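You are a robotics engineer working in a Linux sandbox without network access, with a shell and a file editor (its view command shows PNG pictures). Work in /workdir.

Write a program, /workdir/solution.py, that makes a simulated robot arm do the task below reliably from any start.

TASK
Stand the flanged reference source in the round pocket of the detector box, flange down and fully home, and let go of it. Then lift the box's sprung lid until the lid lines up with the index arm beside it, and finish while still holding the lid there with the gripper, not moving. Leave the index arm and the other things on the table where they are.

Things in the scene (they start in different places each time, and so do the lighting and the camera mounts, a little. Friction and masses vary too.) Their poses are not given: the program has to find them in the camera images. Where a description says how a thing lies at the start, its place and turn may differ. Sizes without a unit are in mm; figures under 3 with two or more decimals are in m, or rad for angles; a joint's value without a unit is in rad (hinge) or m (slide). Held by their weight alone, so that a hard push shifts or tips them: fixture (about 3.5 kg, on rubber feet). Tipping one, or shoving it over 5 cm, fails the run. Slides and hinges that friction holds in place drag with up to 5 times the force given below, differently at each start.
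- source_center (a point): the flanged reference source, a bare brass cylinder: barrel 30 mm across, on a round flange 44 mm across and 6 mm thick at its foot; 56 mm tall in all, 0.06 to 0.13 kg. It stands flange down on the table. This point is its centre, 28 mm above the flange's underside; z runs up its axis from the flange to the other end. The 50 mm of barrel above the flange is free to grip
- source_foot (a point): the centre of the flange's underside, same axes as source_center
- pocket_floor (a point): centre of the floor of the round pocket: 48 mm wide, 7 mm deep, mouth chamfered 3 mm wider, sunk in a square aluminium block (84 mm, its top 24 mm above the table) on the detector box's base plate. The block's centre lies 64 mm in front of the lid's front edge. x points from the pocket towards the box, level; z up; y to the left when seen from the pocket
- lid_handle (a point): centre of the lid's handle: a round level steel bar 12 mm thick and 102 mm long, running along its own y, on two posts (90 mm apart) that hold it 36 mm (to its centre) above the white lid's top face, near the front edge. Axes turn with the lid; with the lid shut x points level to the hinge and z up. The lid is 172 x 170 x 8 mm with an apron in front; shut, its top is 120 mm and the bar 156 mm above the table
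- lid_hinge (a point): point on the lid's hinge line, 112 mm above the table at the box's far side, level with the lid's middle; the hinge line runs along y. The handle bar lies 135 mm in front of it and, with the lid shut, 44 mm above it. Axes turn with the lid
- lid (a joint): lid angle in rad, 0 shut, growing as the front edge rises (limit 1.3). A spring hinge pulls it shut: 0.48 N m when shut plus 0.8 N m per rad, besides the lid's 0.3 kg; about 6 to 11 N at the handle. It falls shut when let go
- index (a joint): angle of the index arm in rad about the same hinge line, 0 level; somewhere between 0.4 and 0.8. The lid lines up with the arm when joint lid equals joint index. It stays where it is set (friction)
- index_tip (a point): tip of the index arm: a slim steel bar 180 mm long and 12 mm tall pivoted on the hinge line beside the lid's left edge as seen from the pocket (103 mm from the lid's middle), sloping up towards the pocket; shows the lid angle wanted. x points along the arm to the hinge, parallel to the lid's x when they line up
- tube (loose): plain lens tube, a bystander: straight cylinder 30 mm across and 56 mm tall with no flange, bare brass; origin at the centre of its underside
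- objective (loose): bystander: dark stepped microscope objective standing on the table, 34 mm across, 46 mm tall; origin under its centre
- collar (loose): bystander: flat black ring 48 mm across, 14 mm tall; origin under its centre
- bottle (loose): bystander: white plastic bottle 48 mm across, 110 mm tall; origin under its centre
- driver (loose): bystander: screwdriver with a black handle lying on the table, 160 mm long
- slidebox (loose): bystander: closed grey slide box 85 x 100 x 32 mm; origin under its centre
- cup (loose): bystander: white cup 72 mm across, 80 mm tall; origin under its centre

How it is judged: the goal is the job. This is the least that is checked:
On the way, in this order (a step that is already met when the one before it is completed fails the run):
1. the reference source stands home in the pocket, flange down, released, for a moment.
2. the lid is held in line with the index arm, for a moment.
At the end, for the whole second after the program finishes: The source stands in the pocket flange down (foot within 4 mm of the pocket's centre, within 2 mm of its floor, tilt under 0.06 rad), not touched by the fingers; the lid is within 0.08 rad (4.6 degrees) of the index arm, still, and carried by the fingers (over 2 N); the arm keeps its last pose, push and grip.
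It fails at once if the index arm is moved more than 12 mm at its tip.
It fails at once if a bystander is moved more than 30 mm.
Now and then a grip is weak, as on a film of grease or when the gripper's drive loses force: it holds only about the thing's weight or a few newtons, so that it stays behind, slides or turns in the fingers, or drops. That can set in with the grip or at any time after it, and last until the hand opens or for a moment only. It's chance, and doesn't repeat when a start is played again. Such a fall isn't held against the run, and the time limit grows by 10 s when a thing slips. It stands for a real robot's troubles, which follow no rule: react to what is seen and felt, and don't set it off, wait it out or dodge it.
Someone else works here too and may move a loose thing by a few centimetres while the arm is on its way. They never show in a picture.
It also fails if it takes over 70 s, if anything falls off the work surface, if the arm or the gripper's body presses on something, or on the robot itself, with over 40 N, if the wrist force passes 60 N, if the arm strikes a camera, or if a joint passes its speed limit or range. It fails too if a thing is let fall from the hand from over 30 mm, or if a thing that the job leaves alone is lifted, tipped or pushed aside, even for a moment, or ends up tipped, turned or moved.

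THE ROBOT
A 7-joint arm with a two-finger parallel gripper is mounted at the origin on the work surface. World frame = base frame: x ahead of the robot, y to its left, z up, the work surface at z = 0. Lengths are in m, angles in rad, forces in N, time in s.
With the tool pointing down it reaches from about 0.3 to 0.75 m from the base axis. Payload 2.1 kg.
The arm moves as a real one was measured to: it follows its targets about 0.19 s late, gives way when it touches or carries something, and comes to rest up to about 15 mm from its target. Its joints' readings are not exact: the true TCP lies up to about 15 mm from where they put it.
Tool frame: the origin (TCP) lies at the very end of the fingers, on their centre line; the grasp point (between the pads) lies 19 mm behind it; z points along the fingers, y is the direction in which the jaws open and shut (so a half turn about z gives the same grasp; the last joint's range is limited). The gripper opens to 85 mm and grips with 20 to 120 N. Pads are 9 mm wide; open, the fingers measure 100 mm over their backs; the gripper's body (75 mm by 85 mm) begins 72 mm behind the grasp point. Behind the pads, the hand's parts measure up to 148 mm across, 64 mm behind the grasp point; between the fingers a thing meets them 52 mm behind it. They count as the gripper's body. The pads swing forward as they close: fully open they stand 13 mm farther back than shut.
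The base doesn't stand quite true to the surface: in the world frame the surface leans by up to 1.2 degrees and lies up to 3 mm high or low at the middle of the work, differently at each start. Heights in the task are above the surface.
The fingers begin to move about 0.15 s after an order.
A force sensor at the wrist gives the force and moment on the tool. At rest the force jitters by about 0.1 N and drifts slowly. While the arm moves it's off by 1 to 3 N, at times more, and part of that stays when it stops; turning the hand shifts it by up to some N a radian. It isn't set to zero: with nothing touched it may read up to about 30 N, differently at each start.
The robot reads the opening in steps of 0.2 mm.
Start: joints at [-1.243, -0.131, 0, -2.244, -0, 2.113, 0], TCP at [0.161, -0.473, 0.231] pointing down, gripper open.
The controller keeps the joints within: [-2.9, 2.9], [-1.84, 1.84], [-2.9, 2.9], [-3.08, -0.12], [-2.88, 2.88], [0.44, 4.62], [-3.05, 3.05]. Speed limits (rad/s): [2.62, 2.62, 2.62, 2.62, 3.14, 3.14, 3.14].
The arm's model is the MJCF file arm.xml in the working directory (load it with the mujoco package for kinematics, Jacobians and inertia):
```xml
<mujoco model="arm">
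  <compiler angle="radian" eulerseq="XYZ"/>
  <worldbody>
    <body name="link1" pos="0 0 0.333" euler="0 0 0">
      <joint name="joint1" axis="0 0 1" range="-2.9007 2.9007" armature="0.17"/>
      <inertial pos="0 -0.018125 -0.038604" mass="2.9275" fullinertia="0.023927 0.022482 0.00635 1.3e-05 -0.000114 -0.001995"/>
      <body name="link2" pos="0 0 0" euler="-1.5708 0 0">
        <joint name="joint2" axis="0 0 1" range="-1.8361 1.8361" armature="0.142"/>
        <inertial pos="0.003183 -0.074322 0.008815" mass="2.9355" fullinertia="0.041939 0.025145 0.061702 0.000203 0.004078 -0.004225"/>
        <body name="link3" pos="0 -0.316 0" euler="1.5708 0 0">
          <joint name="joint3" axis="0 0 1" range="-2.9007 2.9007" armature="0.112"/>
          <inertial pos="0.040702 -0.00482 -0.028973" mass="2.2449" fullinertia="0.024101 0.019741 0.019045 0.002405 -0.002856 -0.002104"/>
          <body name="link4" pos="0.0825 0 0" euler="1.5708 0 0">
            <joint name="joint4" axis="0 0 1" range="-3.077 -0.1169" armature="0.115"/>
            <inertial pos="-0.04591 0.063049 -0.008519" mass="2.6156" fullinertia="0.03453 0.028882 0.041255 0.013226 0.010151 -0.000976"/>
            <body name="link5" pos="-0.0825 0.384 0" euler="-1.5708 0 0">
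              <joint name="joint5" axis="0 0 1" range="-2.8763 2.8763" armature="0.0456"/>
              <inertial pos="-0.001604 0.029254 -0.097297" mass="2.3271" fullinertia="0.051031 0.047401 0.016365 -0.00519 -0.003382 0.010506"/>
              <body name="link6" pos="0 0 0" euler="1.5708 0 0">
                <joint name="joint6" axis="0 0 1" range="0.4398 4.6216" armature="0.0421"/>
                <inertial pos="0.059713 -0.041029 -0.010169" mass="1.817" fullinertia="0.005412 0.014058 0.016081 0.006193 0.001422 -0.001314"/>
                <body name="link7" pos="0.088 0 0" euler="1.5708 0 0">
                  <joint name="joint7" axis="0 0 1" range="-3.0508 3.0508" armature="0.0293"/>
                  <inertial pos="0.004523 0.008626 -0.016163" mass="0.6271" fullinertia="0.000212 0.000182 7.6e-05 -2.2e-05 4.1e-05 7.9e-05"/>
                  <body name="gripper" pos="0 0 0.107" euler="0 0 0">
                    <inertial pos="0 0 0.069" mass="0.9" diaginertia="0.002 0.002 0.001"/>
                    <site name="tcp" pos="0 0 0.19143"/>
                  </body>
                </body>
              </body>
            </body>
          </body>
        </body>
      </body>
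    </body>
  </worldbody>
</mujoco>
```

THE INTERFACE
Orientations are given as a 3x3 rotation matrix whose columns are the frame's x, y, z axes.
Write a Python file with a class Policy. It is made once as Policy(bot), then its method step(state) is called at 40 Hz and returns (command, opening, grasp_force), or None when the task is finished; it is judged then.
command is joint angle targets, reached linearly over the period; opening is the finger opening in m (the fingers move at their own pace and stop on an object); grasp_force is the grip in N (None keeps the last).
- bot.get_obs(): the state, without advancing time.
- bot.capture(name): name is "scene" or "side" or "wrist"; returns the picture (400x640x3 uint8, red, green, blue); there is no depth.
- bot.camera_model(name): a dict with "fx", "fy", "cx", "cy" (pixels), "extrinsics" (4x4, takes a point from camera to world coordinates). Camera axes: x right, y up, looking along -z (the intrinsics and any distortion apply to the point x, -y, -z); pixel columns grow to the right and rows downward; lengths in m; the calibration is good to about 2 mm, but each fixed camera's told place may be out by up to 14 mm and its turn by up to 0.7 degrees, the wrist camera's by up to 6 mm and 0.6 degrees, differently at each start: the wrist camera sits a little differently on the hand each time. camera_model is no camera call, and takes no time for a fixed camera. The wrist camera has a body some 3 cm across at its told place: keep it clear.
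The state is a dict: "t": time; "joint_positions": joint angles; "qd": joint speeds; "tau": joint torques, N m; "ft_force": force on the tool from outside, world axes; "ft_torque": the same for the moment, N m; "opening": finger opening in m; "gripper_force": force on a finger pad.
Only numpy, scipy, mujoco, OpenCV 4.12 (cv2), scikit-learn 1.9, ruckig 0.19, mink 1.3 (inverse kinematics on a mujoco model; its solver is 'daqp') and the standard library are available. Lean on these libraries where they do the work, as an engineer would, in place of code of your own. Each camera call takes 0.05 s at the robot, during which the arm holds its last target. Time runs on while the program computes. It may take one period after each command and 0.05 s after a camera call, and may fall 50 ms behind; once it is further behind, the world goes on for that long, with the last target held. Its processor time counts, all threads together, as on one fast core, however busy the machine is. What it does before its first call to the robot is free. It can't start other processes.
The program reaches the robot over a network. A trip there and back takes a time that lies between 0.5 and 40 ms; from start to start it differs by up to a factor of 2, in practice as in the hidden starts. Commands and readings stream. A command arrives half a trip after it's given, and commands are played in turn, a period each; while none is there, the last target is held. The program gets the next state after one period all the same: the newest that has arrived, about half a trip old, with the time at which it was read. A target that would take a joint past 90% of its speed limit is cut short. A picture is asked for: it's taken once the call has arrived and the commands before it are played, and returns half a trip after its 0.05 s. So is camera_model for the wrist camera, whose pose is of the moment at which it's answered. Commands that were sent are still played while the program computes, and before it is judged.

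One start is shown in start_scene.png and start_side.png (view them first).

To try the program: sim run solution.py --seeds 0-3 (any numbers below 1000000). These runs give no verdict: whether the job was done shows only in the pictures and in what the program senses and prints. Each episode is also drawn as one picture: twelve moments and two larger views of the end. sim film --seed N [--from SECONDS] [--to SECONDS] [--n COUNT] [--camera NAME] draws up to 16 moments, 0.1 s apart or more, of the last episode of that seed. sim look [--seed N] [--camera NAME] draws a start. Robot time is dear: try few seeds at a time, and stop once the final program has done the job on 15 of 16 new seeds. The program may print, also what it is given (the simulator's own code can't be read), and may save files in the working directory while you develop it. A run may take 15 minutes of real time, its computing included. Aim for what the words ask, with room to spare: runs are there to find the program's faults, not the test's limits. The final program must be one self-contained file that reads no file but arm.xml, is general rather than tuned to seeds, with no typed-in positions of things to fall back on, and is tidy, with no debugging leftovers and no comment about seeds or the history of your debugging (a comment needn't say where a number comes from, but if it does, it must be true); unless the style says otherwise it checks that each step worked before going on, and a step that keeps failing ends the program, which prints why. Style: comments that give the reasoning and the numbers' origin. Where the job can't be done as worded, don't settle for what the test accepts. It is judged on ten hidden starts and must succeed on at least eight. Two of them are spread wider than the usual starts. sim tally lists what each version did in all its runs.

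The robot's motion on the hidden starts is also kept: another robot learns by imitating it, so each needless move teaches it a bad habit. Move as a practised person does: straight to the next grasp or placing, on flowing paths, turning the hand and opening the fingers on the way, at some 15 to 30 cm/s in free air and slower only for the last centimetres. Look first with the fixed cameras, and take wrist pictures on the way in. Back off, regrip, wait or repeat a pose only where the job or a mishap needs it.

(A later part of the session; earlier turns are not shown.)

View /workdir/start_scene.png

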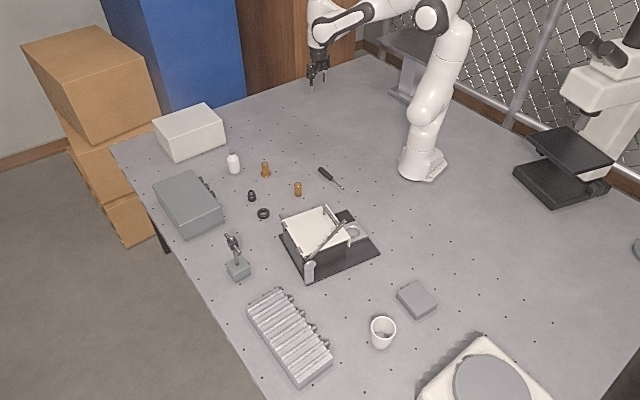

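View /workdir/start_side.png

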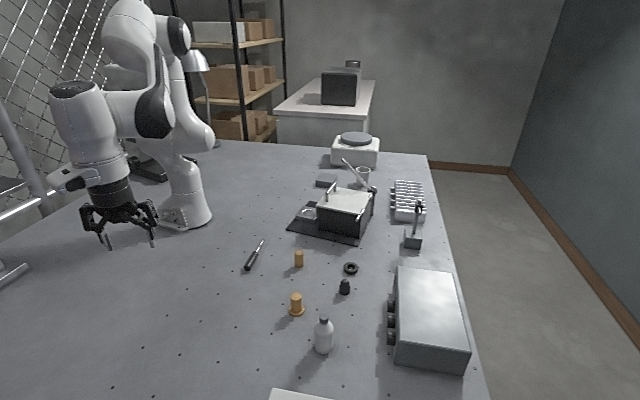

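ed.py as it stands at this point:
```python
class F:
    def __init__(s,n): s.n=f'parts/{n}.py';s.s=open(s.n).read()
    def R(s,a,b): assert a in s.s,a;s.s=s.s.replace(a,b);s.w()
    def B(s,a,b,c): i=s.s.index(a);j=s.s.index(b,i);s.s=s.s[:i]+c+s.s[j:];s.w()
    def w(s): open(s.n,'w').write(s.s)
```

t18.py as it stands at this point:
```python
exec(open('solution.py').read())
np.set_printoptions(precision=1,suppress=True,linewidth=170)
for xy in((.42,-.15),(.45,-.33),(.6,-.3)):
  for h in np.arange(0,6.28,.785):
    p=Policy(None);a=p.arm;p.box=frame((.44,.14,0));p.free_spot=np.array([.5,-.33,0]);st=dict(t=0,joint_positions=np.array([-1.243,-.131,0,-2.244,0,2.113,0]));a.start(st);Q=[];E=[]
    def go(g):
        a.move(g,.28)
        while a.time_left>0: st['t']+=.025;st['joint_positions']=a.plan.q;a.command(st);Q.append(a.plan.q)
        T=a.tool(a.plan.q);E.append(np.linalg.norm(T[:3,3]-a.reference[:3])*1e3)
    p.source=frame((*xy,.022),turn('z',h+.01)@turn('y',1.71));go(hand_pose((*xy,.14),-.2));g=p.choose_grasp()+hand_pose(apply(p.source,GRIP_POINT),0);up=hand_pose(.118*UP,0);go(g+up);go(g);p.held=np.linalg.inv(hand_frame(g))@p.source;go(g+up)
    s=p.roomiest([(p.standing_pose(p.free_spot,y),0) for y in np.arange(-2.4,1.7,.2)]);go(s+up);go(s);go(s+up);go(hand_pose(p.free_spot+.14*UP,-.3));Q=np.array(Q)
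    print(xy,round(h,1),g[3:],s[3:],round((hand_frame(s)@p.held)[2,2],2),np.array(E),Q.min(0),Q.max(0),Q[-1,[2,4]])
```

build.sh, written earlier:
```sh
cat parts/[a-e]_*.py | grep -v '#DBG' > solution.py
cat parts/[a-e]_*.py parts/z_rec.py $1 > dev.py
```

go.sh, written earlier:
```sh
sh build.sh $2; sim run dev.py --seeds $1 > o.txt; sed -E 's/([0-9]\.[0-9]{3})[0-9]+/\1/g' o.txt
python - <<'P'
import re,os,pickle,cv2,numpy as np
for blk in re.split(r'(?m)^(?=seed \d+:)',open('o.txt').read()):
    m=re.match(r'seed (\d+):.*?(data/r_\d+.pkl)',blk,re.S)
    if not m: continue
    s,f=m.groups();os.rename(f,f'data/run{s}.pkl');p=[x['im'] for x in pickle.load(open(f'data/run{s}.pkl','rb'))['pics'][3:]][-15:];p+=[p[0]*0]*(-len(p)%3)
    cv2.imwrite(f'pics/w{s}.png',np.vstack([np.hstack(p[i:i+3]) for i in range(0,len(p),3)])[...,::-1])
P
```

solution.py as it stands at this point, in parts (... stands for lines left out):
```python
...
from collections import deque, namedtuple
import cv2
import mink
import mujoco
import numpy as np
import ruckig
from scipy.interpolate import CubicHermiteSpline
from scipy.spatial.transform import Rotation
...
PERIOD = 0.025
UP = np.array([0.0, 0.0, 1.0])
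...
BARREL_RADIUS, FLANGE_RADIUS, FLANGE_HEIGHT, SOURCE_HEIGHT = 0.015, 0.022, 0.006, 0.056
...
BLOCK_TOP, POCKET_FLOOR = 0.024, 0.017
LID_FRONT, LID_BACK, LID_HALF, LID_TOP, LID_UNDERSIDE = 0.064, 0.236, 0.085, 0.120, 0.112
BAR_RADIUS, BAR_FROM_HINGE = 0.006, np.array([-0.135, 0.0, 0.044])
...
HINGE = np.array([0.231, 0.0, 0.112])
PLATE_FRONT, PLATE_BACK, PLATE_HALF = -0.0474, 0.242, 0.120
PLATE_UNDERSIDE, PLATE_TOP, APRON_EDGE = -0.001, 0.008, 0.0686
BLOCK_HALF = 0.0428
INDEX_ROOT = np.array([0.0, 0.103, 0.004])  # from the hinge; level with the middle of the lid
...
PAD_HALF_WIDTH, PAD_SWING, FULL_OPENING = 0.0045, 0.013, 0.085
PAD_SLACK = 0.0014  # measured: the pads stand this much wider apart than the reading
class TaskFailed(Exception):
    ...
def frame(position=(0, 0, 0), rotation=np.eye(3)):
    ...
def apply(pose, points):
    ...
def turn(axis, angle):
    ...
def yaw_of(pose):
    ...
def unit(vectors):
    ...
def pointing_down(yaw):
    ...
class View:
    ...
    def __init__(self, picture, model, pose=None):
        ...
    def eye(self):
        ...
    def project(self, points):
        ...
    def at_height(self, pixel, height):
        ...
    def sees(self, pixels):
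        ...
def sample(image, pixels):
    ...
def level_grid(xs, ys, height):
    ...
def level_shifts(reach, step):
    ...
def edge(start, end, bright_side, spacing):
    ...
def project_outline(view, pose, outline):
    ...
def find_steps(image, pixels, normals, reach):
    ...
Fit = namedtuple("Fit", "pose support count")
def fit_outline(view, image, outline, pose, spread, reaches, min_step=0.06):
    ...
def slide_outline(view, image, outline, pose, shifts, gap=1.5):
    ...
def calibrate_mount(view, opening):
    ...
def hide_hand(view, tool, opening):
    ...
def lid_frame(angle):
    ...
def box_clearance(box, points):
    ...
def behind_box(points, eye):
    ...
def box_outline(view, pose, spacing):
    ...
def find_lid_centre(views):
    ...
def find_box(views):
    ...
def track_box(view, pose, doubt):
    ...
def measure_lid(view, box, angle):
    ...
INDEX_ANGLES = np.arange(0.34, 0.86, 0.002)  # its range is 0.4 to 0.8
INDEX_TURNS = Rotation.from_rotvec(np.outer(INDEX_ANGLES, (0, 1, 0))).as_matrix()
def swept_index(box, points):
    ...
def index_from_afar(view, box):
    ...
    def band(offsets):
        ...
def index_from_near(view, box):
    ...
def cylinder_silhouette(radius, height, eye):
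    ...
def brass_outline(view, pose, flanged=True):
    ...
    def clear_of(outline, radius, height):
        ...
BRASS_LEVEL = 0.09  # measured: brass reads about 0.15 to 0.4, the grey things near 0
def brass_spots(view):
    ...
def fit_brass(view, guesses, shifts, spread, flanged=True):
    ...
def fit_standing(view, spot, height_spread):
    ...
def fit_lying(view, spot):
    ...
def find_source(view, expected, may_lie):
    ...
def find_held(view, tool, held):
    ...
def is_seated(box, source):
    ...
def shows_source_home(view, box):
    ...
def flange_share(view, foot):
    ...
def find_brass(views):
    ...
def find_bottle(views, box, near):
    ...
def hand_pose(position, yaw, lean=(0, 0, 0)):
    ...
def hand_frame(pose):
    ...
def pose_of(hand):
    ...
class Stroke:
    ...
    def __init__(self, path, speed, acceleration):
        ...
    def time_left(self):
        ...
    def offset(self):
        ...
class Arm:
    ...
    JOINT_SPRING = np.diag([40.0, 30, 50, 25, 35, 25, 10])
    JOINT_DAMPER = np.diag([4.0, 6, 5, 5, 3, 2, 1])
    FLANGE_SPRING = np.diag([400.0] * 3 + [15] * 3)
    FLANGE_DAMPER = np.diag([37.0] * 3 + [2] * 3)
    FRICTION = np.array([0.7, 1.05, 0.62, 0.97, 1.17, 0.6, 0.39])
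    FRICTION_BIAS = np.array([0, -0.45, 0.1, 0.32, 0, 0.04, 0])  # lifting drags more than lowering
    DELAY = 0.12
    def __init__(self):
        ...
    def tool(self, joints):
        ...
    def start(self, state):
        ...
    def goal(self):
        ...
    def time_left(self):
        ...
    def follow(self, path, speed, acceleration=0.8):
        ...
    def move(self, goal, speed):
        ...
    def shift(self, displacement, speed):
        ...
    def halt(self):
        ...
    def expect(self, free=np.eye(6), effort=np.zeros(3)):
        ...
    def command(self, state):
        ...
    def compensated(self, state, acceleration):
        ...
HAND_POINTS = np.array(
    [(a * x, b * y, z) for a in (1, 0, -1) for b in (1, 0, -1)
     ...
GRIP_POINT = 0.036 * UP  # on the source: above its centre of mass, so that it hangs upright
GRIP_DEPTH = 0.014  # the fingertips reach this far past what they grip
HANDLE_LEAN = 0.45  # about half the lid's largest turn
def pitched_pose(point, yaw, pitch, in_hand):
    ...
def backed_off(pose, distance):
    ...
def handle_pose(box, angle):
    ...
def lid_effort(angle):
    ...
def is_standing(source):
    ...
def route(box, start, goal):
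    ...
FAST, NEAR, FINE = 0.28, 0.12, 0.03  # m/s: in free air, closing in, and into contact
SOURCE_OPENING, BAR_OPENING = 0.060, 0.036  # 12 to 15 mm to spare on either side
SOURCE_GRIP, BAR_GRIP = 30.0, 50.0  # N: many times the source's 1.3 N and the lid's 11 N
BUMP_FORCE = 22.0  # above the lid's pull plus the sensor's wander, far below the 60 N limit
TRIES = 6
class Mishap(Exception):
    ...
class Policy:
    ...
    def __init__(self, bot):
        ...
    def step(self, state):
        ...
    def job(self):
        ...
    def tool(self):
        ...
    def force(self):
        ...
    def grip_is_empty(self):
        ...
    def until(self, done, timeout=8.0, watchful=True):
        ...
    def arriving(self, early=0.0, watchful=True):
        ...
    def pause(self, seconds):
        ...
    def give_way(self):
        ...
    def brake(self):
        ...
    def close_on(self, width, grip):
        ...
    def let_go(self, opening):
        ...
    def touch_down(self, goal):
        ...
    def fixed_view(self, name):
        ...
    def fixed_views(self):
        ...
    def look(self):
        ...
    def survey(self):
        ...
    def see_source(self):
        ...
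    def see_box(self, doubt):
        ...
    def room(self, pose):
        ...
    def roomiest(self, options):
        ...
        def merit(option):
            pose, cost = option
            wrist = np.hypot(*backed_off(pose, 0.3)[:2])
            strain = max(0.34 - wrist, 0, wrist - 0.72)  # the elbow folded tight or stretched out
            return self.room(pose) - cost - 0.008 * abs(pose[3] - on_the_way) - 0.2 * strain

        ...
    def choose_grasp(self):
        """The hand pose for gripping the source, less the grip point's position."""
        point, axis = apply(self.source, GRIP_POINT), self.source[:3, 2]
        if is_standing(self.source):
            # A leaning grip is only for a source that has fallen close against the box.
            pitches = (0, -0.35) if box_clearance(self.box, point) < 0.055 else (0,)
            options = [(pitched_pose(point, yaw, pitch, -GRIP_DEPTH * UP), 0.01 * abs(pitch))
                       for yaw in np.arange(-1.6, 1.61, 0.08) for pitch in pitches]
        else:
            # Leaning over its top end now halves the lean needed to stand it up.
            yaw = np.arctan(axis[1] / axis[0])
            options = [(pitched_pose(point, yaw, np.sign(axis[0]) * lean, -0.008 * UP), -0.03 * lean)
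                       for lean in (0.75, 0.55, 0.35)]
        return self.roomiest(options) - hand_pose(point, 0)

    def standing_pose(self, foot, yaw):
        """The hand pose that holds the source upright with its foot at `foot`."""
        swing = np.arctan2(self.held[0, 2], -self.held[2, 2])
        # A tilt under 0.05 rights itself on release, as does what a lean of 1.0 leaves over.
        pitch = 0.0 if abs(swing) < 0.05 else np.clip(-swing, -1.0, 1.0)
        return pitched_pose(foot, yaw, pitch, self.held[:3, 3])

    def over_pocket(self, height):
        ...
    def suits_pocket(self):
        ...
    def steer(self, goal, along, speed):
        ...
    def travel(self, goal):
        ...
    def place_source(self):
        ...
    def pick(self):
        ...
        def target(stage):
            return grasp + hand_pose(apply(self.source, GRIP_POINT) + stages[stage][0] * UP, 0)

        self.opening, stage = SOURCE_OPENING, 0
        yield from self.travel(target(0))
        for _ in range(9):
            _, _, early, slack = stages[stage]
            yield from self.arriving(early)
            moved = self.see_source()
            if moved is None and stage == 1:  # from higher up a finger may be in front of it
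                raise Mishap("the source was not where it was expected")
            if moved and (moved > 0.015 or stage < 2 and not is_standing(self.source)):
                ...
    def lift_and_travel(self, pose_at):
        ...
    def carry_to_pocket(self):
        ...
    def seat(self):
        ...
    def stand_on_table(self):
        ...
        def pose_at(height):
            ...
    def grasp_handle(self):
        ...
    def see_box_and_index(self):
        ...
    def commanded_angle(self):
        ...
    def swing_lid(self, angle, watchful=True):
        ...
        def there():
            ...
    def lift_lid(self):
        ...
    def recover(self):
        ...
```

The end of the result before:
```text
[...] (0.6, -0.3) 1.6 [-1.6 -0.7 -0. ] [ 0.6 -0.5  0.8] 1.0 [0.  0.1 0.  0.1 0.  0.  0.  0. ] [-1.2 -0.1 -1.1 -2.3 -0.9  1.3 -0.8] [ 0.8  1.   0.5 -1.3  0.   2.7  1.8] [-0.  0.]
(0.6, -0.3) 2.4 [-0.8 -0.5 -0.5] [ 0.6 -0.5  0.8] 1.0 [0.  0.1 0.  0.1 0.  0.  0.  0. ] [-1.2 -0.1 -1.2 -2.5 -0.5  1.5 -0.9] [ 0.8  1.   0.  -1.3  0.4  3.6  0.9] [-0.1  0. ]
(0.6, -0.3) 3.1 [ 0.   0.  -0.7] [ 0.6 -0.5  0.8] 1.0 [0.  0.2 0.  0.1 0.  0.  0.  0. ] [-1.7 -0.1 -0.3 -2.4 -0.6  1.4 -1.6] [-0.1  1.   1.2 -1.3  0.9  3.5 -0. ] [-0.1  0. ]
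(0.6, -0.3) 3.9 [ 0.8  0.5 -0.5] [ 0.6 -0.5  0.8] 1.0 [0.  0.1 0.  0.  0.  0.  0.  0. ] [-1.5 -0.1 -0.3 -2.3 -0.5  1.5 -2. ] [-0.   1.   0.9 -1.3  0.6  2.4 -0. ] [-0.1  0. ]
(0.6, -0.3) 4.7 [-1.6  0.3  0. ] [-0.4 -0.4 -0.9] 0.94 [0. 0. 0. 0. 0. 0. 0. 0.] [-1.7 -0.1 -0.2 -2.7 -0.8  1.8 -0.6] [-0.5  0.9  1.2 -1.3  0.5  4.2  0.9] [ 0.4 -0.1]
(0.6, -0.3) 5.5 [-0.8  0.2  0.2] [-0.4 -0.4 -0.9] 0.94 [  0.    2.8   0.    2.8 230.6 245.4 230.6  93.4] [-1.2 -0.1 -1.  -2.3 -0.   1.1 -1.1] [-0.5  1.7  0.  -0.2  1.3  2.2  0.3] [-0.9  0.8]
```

```bash
cd /workdir; python - <<'E'
from ed import F
e=F('e_policy')
e.R("""            strain = max(0.34 - wrist, 0, wrist - 0.72)  # the elbow folded tight or stretched out
""","""            # Leaning far towards the base folds the arm up, leaning far out overstretches it.
            strain = max(np.hypot(x, y) - 0.03 - wrist, 0, wrist - 0.72)
""")
e.R("(0.75, 0.55, 0.35)","(0.75, 0.5, 0.25)");e.R("a lean of 1.0","a lean of 1.1");e.R("-1.0, 1.0)","-1.1, 1.1)")
e.R("""            moved = self.see_source()
""","""            # From close by, a leaning camera sees a lying source end on, which misleads.
            moved = self.see_source() if stage < 2 or is_standing(self.source) else None
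""")
e.R("stage < 2 and not is_standing","not is_standing")
E
sh build.sh; python t18.py | cut -c1-105;  sh go.sh 15 inj_lie.py | grep -v '^box\|^index\|in pocket'; sed 's/-.95/.95/' inj_lie.py > inj_lie2.py; sh go.sh 13 inj_lie2.py | grep -v '^box\|^index\|in pocket'
```

```text
(0.42, -0.15) 0.0 [ 0.  -0.   0.7] [ 0.8  0.7 -0.7] 1.0 [0.  0.  0.  0.  0.1 0.  0.  0. ] [-1.6 -0.3 -0.5
(0.42, -0.15) 0.8 [ 0.8 -0.4  0.4] [ 0.8  0.8 -0.8] 0.99 [0. 0. 0. 0. 0. 0. 0. 0.] [-1.4 -0.3 -0.5 -2.6 -
(0.42, -0.15) 1.6 [-1.6 -0.7 -0. ] [ 0.6 -0.5  0.8] 1.0 [0.  0.4 0.1 0.1 0.  0.  0.  0. ] [-1.3 -0.6 -0.2
(0.42, -0.15) 2.4 [-0.8 -0.2 -0.2] [ 0.8 -0.8  0.8] 0.94 [0.  0.  0.3 0.  0.  0.  0.  0. ] [-1.2 -0.4 -0.
(0.42, -0.15) 3.1 [ 0.   0.  -0.2] [ 0.8 -0.8  0.8] 0.94 [0.  0.  0.4 0.  0.  0.  0.  0. ] [-1.2 -0.4 -0.
(0.42, -0.15) 3.9 [ 0.8  0.5 -0.5] [ 0.6 -0.5  0.8] 1.0 [0.  0.2 0.1 0.1 0.  0.  0.  0. ] [-1.2 -0.6 -1.4
(0.42, -0.15) 4.7 [-1.6  0.7  0. ] [ 0.8  0.7 -0.7] 1.0 [0.  0.  0.  0.  0.1 0.  0.1 0. ] [-2.  -0.3 -0.2
(0.42, -0.15) 5.5 [-0.8  0.5  0.5] [ 0.8  0.7 -0.7] 1.0 [0.  0.  0.  0.  0.1 0.  0.1 0. ] [-1.9 -0.3 -0.3
(0.45, -0.33) 0.0 [ 0.  -0.   0.5] [ 0.8  0.8 -0.8] 0.99 [0.  0.  0.  0.  0.1 0.  0.1 0. ] [-1.6 -0.1 -0.
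(0.45, -0.33) 0.8 [ 0.8 -0.5  0.5] [ 0.8  0.7 -0.7] 1.0 [0. 0. 0. 0. 0. 0. 0. 0.] [-1.3 -0.1 -0.6 -2.3 -0
(0.45, -0.33) 1.6 [-1.6 -0.7 -0. ] [ 0.6 -0.5  0.8] 1.0 [0.  0.6 0.1 2.4 0.  0.  0.  0. ] [-1.2 -0.1 -1.4
(0.45, -0.33) 2.4 [-0.8 -0.2 -0.2] [ 0.8 -0.8  0.8] 0.94 [0. 0. 0. 0. 0. 0. 0. 0.] [-1.2 -0.1 -0.4 -2.6 -
(0.45, -0.33) 3.1 [ 0.   0.  -0.2] [ 0.8 -0.8  0.8] 0.94 [0. 0. 0. 0. 0. 0. 0. 0.] [-1.2 -0.1 -0.4 -2.5 -
(0.45, -0.33) 3.9 [ 0.8  0.5 -0.5] [ 0.6 -0.5  0.8] 1.0 [0.  0.1 0.  0.  0.  0.  0.  0. ] [-1.9 -0.1 -0.3
(0.45, -0.33) 4.7 [-1.6  0.7  0. ] [ 0.8  0.7 -0.7] 1.0 [0.  0.  0.  0.  0.1 0.  0.1 0. ] [-2.1 -0.1 -0.1
(0.45, -0.33) 5.5 [-0.8  0.4  0.4] [ 0.8  0.8 -0.8] 0.99 [0.  0.  0.  0.  0.1 0.  0.1 0. ] [-2.  -0.1 -0.
(0.6, -0.3) 0.0 [ 0.  -0.   0.2] [ 0.8  0.8 -0.8] 0.94 [0.  0.  0.  0.  0.1 0.  0.1 0. ] [-1.7 -0.1 -0.4 
(0.6, -0.3) 0.8 [ 0.8 -0.5  0.5] [ 0.8  0.7 -0.7] 1.0 [0. 0. 0. 0. 0. 0. 0. 0.] [-1.3 -0.1 -0.6 -2.3 -0.4
(0.6, -0.3) 1.6 [-1.6 -0.7 -0. ] [ 0.6 -0.5  0.8] 1.0 [0.  0.1 0.  0.1 0.  0.  0.  0. ] [-1.2 -0.1 -1.1 -
(0.6, -0.3) 2.4 [-0.8 -0.2 -0.2] [ 0.8 -0.8  0.8] 0.94 [0. 0. 0. 0. 0. 0. 0. 0.] [-1.2 -0.1 -0.4 -2.3 -0.
(0.6, -0.3) 3.1 [ 0.   0.  -0.2] [ 0.8 -0.8  0.8] 0.94 [0. 0. 0. 0. 0. 0. 0. 0.] [-1.2 -0.1 -0.4 -2.3 -0.
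(0.6, -0.3) 3.9 [ 0.8  0.5 -0.5] [ 0.6 -0.5  0.8] 1.0 [0.  0.1 0.  0.  0.  0.  0.  0. ] [-1.5 -0.1 -0.3 -
(0.6, -0.3) 4.7 [-1.6  0.2  0. ] [ 0.8  0.8 -0.8] 0.94 [0.  0.  0.  0.  0.1 0.  0.1 0. ] [-2.1 -0.1 -0.2 
(0.6, -0.3) 5.5 [-0.8  0.2  0.2] [ 0.8  0.8 -0.8] 0.94 [0.  0.  0.  0.  0.1 0.  0.1 0. ] [-2.  -0.1 -0.2 
seed 15: ran (23.27 s, 0.17 s of it while the program computed)
  peaks (forces smoothed over 0.04 s; joint_speed as a share of its limit): {'wrist_N': 33.69, 'joint_speed': 0.77}
  printed:
    bottle 0.281
    src [ 433.2 -333.     1.1   -1.6   -0.7    0. ] (0.85, 60) (0.609, 64)
      stage 0 0.014 1.55
    src [ 431.9 -335.     0.5   -1.1   -1.5    0. ] (1.0, 62) (0.557, 70)
      stage 1 0.002 1.966
    src [ 432.5 -334.2   -2.8   -0.9   -1.4    0. ] (1.0, 67) (0.571, 70)
      stage 2 0.000 2.433
    closed 2.833 0.029 17.555 [-0.2 -0.5 -0.  -1.7  1.7  2.8]
    At 6.7 s the grip slipped.
    src [ 432.5 -337.4   18.3  179.8   81.1  -31.4] (0.775, 80) (0.428, 70)
    seated? [ 156.3 -450.2   21.8  179.8   81.1  -15.3]
    src [ 432.8 -337.5   17.7  179.8   80.6  -31.3] (0.825, 80) (0.371, 70)
      stage 0 0.000 7.958
    src [ 440.  -338.9    6.2 -180.    80.7  -31.5] (0.632, 79) (0.414, 70)
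      stage 1 0.007 8.366
      stage 2 None 8.866
    closed 9.141 0.055 28.902 [ 0.3 -0.5 -1.1  2.1  1.3 -1.7]
    At 9.1 s the fingers missed their grip.
    src [ 436.4 -334.6   15.6  179.8   82.2  -31.9] (0.812, 80) (0.528, 70)
    seated? [ 159.3 -446.4   19.1  179.8   82.2  -15.8]
    src [ 436.2 -334.9   15.8  179.8   81.9  -32.6] (0.85, 80) (0.471, 70)
      stage 0 5.823e-05 11.183
    src [ 443.5 -336.3    3.2 -179.8   80.9  -32.3] (0.721, 79) (0.442, 70)
      stage 1 0.007 11.6
      stage 2 None 12.1
    closed 12.325 0.060 18.585 [ 0.1 -0.9 -0.8  2.   2.9 -1.1]
    At 12.3 s the fingers missed their grip.
    src [ 438.7 -332.9   14.8  179.9   81.9  -32.8] (0.865, 82) (0.471, 70)
    seated? [ 161.1 -444.1   18.3  179.9   81.9  -16.7]
    src [ 438.8 -332.8   15.   179.8   81.9  -33. ] (0.887, 80) (0.457, 70)
      stage 0 0.000 14.408
    src [ 444.9 -333.2    6.4 -179.9   81.   -32.7] (0.784, 79) (0.457, 70)
      stage 1 0.006 14.825
      stage 2 None 15.3
    closed 15.575 0.055 26.875 [-0.  -0.7 -0.6  1.1  1.7 -0.5]
    At 15.6 s the fingers missed their grip.
    src [ 441.2 -329.9   15.4  179.8   82.   -34. ] (0.875, 80) (0.485, 70)
    seated? [ 162.6 -440.6   19.   179.8   82.   -17.9]
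    src [ 441.6 -330.3   14.5  179.7   82.1  -34.2] (0.85, 80) (0.471, 70)
      stage 0 0.000 17.616
    src [ 448.9 -331.6    5.8 -179.7   81.4  -33.3] (0.85, 80) (0.457, 70)
      stage 1 0.007 18.025
      stage 2 None 18.5
    closed 18.775 0.055 28.149 [-0.3 -0.6 -0.7  0.8  1.4  0.3]
    At 18.8 s the fingers missed their grip.
    src [ 443.5 -326.6   16.2  179.8   82.3  -33.3] (0.853, 82) (0.457, 70)
    seated? [ 163.9 -436.8   19.7  179.8   82.3  -17.2]
    src [ 443.9 -327.3   14.8  180.    82.5  -33.9] (0.829, 82) (0.428, 70)
      stage 0 0.000 20.825
    src [ 450.8 -328.2    4.9 -179.8   81.2  -33.5] (0.812, 80) (0.457, 70)
      stage 1 0.007 21.241
      stage 2 None 21.716
    closed 21.966 0.060 11.220 [-0.2 -0.6 -0.7  1.5  1.8 -1. ]
    At 22.0 s the fingers missed their grip.
    Giving up: 6 tries went wrong, the last because the fingers missed their grip.
    data/r_101054208.pkl
seed 15 drawn, picture: /workdir/pics/film_39_15.png
1 run
seed 13: ran (28.52 s, 0.12 s of it while the program computed)
  peaks (forces smoothed over 0.04 s; joint_speed as a share of its limit): {'wrist_N': 28.94, 'joint_speed': 0.83}; upsets: ['source was moved 32 mm at 1.4 s']
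  printed:
    bottle 0.466
    src [ 441.8 -226.4   -2.1   -0.4    0.2    0. ] (1.0, 52) (0.474, 59)
      stage 0 0.039 1.891
    src [ 441.8 -227.3   -0.3   -0.3    0.3   -0. ] (1.0, 62) (0.357, 70)
      stage 1 0.000 2.308
    src [ 442.9 -226.     0.9   -0.2    0.4   -0. ] (0.985, 68) (0.342, 70)
      stage 2 0.001 2.75
    closed 3.175 0.028 30.051 [-0.5 -0.8  1.6 -2.9  1.4  0.2]
    At 7.1 s the grip slipped.
    src [ 469.  -247.3   19.  -180.    82.6  164.8] (1.0, 80) (0.657, 70)
    seated? [ 107.4 -431.7   18.2 -180.    82.6  173.3]
    src [ 468.  -247.5   19.1 -180.    82.7  164.5] (1.0, 80) (0.6, 70)
      stage 0 0.001 8.483
    src [ 465.3 -247.9   20.2 -180.    82.4  164.4] (0.823, 68) (0.375, 48)
      stage 1 0.002 8.9
      stage 2 None 9.3
    closed 9.775 0.028 30.510 [-3.9  7.4  0.5  5.2  2.9  3.4]
    held [ -42.5   -1.1   -5.6 -176.7  -82.4   -1.6] (0.634, 63)
    touch 13.366 -0.778 [-1.  -0.4  5.3] 0.488
    src [ 449.1 -227.    -6.9   -0.     0.5   -0. ] (0.971, 69) (0.657, 70)
      stage 0 0.006 15.425
    src [ 443.9 -230.6   -4.3   -0.5    0.7   -0. ] (1.0, 66) (0.371, 70)
      stage 1 0.005 15.891
    src [ 446.7 -231.5   -2.4   -0.5    0.7   -0. ] (1.0, 68) (0.328, 70)
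      stage 2 0.002 16.333
    closed 16.658 0.041 24.070 [  2.   -1.   16.4   3.  -48.7  -3.4]
    At 16.7 s the fingers missed their grip.
    src [ 457.1 -233.    -0.5   -0.3    0.3   -0. ] (1.0, 63) (0.428, 70)
    seated? [  93.5 -419.3   -1.2   -0.3    0.3    8.5]
    src [ 457.3 -233.1   -1.    -0.2    0.3   -0. ] (0.968, 63) (0.385, 70)
      stage 0 0.000 17.966
    src [ 457.4 -232.5    1.8   -0.4    0.1   -0. ] (1.0, 62) (0.4, 70)
      stage 1 0.000 18.375
    src [ 459.2 -231.8    0.5   -0.2    0.4   -0. ] (0.955, 67) (0.357, 70)
      stage 2 0.002 18.816
    closed 19.241 0.028 30.037 [ 0.1 -0.3  0.3  0.9 -0.1  0.1]
    held [   0.1    0.4   21.3 -179.9   -1.1  -18.3] (0.909, 55)
    box 21.36 [436.8 188.8   7.9   0.1   0.8  -7.4] (0.895, 181) [-17.1 -84.1  92.3] [ 1.   2.1 -2. ]
    held [   0.2    0.4   21.1 -179.7   -1.   -18.3] (0.907, 54)
    box 21.9 [438.2 189.    8.2   0.6   1.3  -7.3] (0.911, 169) [-3.6 -0.3 71.1] [ 0.9  1.  -1.9]
    touch 22.675 -0.749 [-0.6 -0.6  5. ] 0.113
    held [   0.1    0.3   21.1 -179.5   -0.9  -18.3] (0.870, 54)
    box 22.74 [437.9 189.7   7.6   0.7   1.7  -7.3] (0.945, 146) [ 0.5  0.7 34.2] [-0.9 -0.3  0.2]
    seated? [ 1.6  0.4 13.1 -0.7 -0.7 18.1]
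    box 24.1 [436.8 186.8   9.    0.    0.6  -6.8] (0.880, 294) [ 38.   -3.9 193. ] [ 0.8  0.5 -0.6]
    index 0.414 0.850
    seated? [ 0.8  1.5 17.1  0.6 -1.5 -0. ]
    box 24.42 [438.5 188.1   8.6   0.1  -0.1  -7.4] (0.818, 287) [ 60.9  -7.8 191.9] [5.  0.  1.5]
    index 0.418 0.832
    seated? [ 0.6  1.3 16.7  0.5 -0.5 -0. ]
    box 24.73 [438.7 188.7   7.9   0.2  -0.3  -7.3] (0.864, 273) [ 82.   -9.3 185. ] [ 2.   2.1 -1.2]
    index 0.408 0.822
    closed 25.408 0.010 20.426 [0.6 0.1 1.2 1.5 1.1 1.2]
    lid [231.7   0.  111.5  -0.2  24.4  -0.1] (0.936, 110) 0.414 0.425
    lid [231.8   0.1 111.6  -0.2  24.3  -0.1] (0.927, 110) 0.414 0.424
    Done: source home, lid held at 0.424 rad, index arm at 0.414 rad.
    data/r_95230918.pkl
seed 13 drawn, picture: /workdir/pics/film_40_13.png
1 run
```

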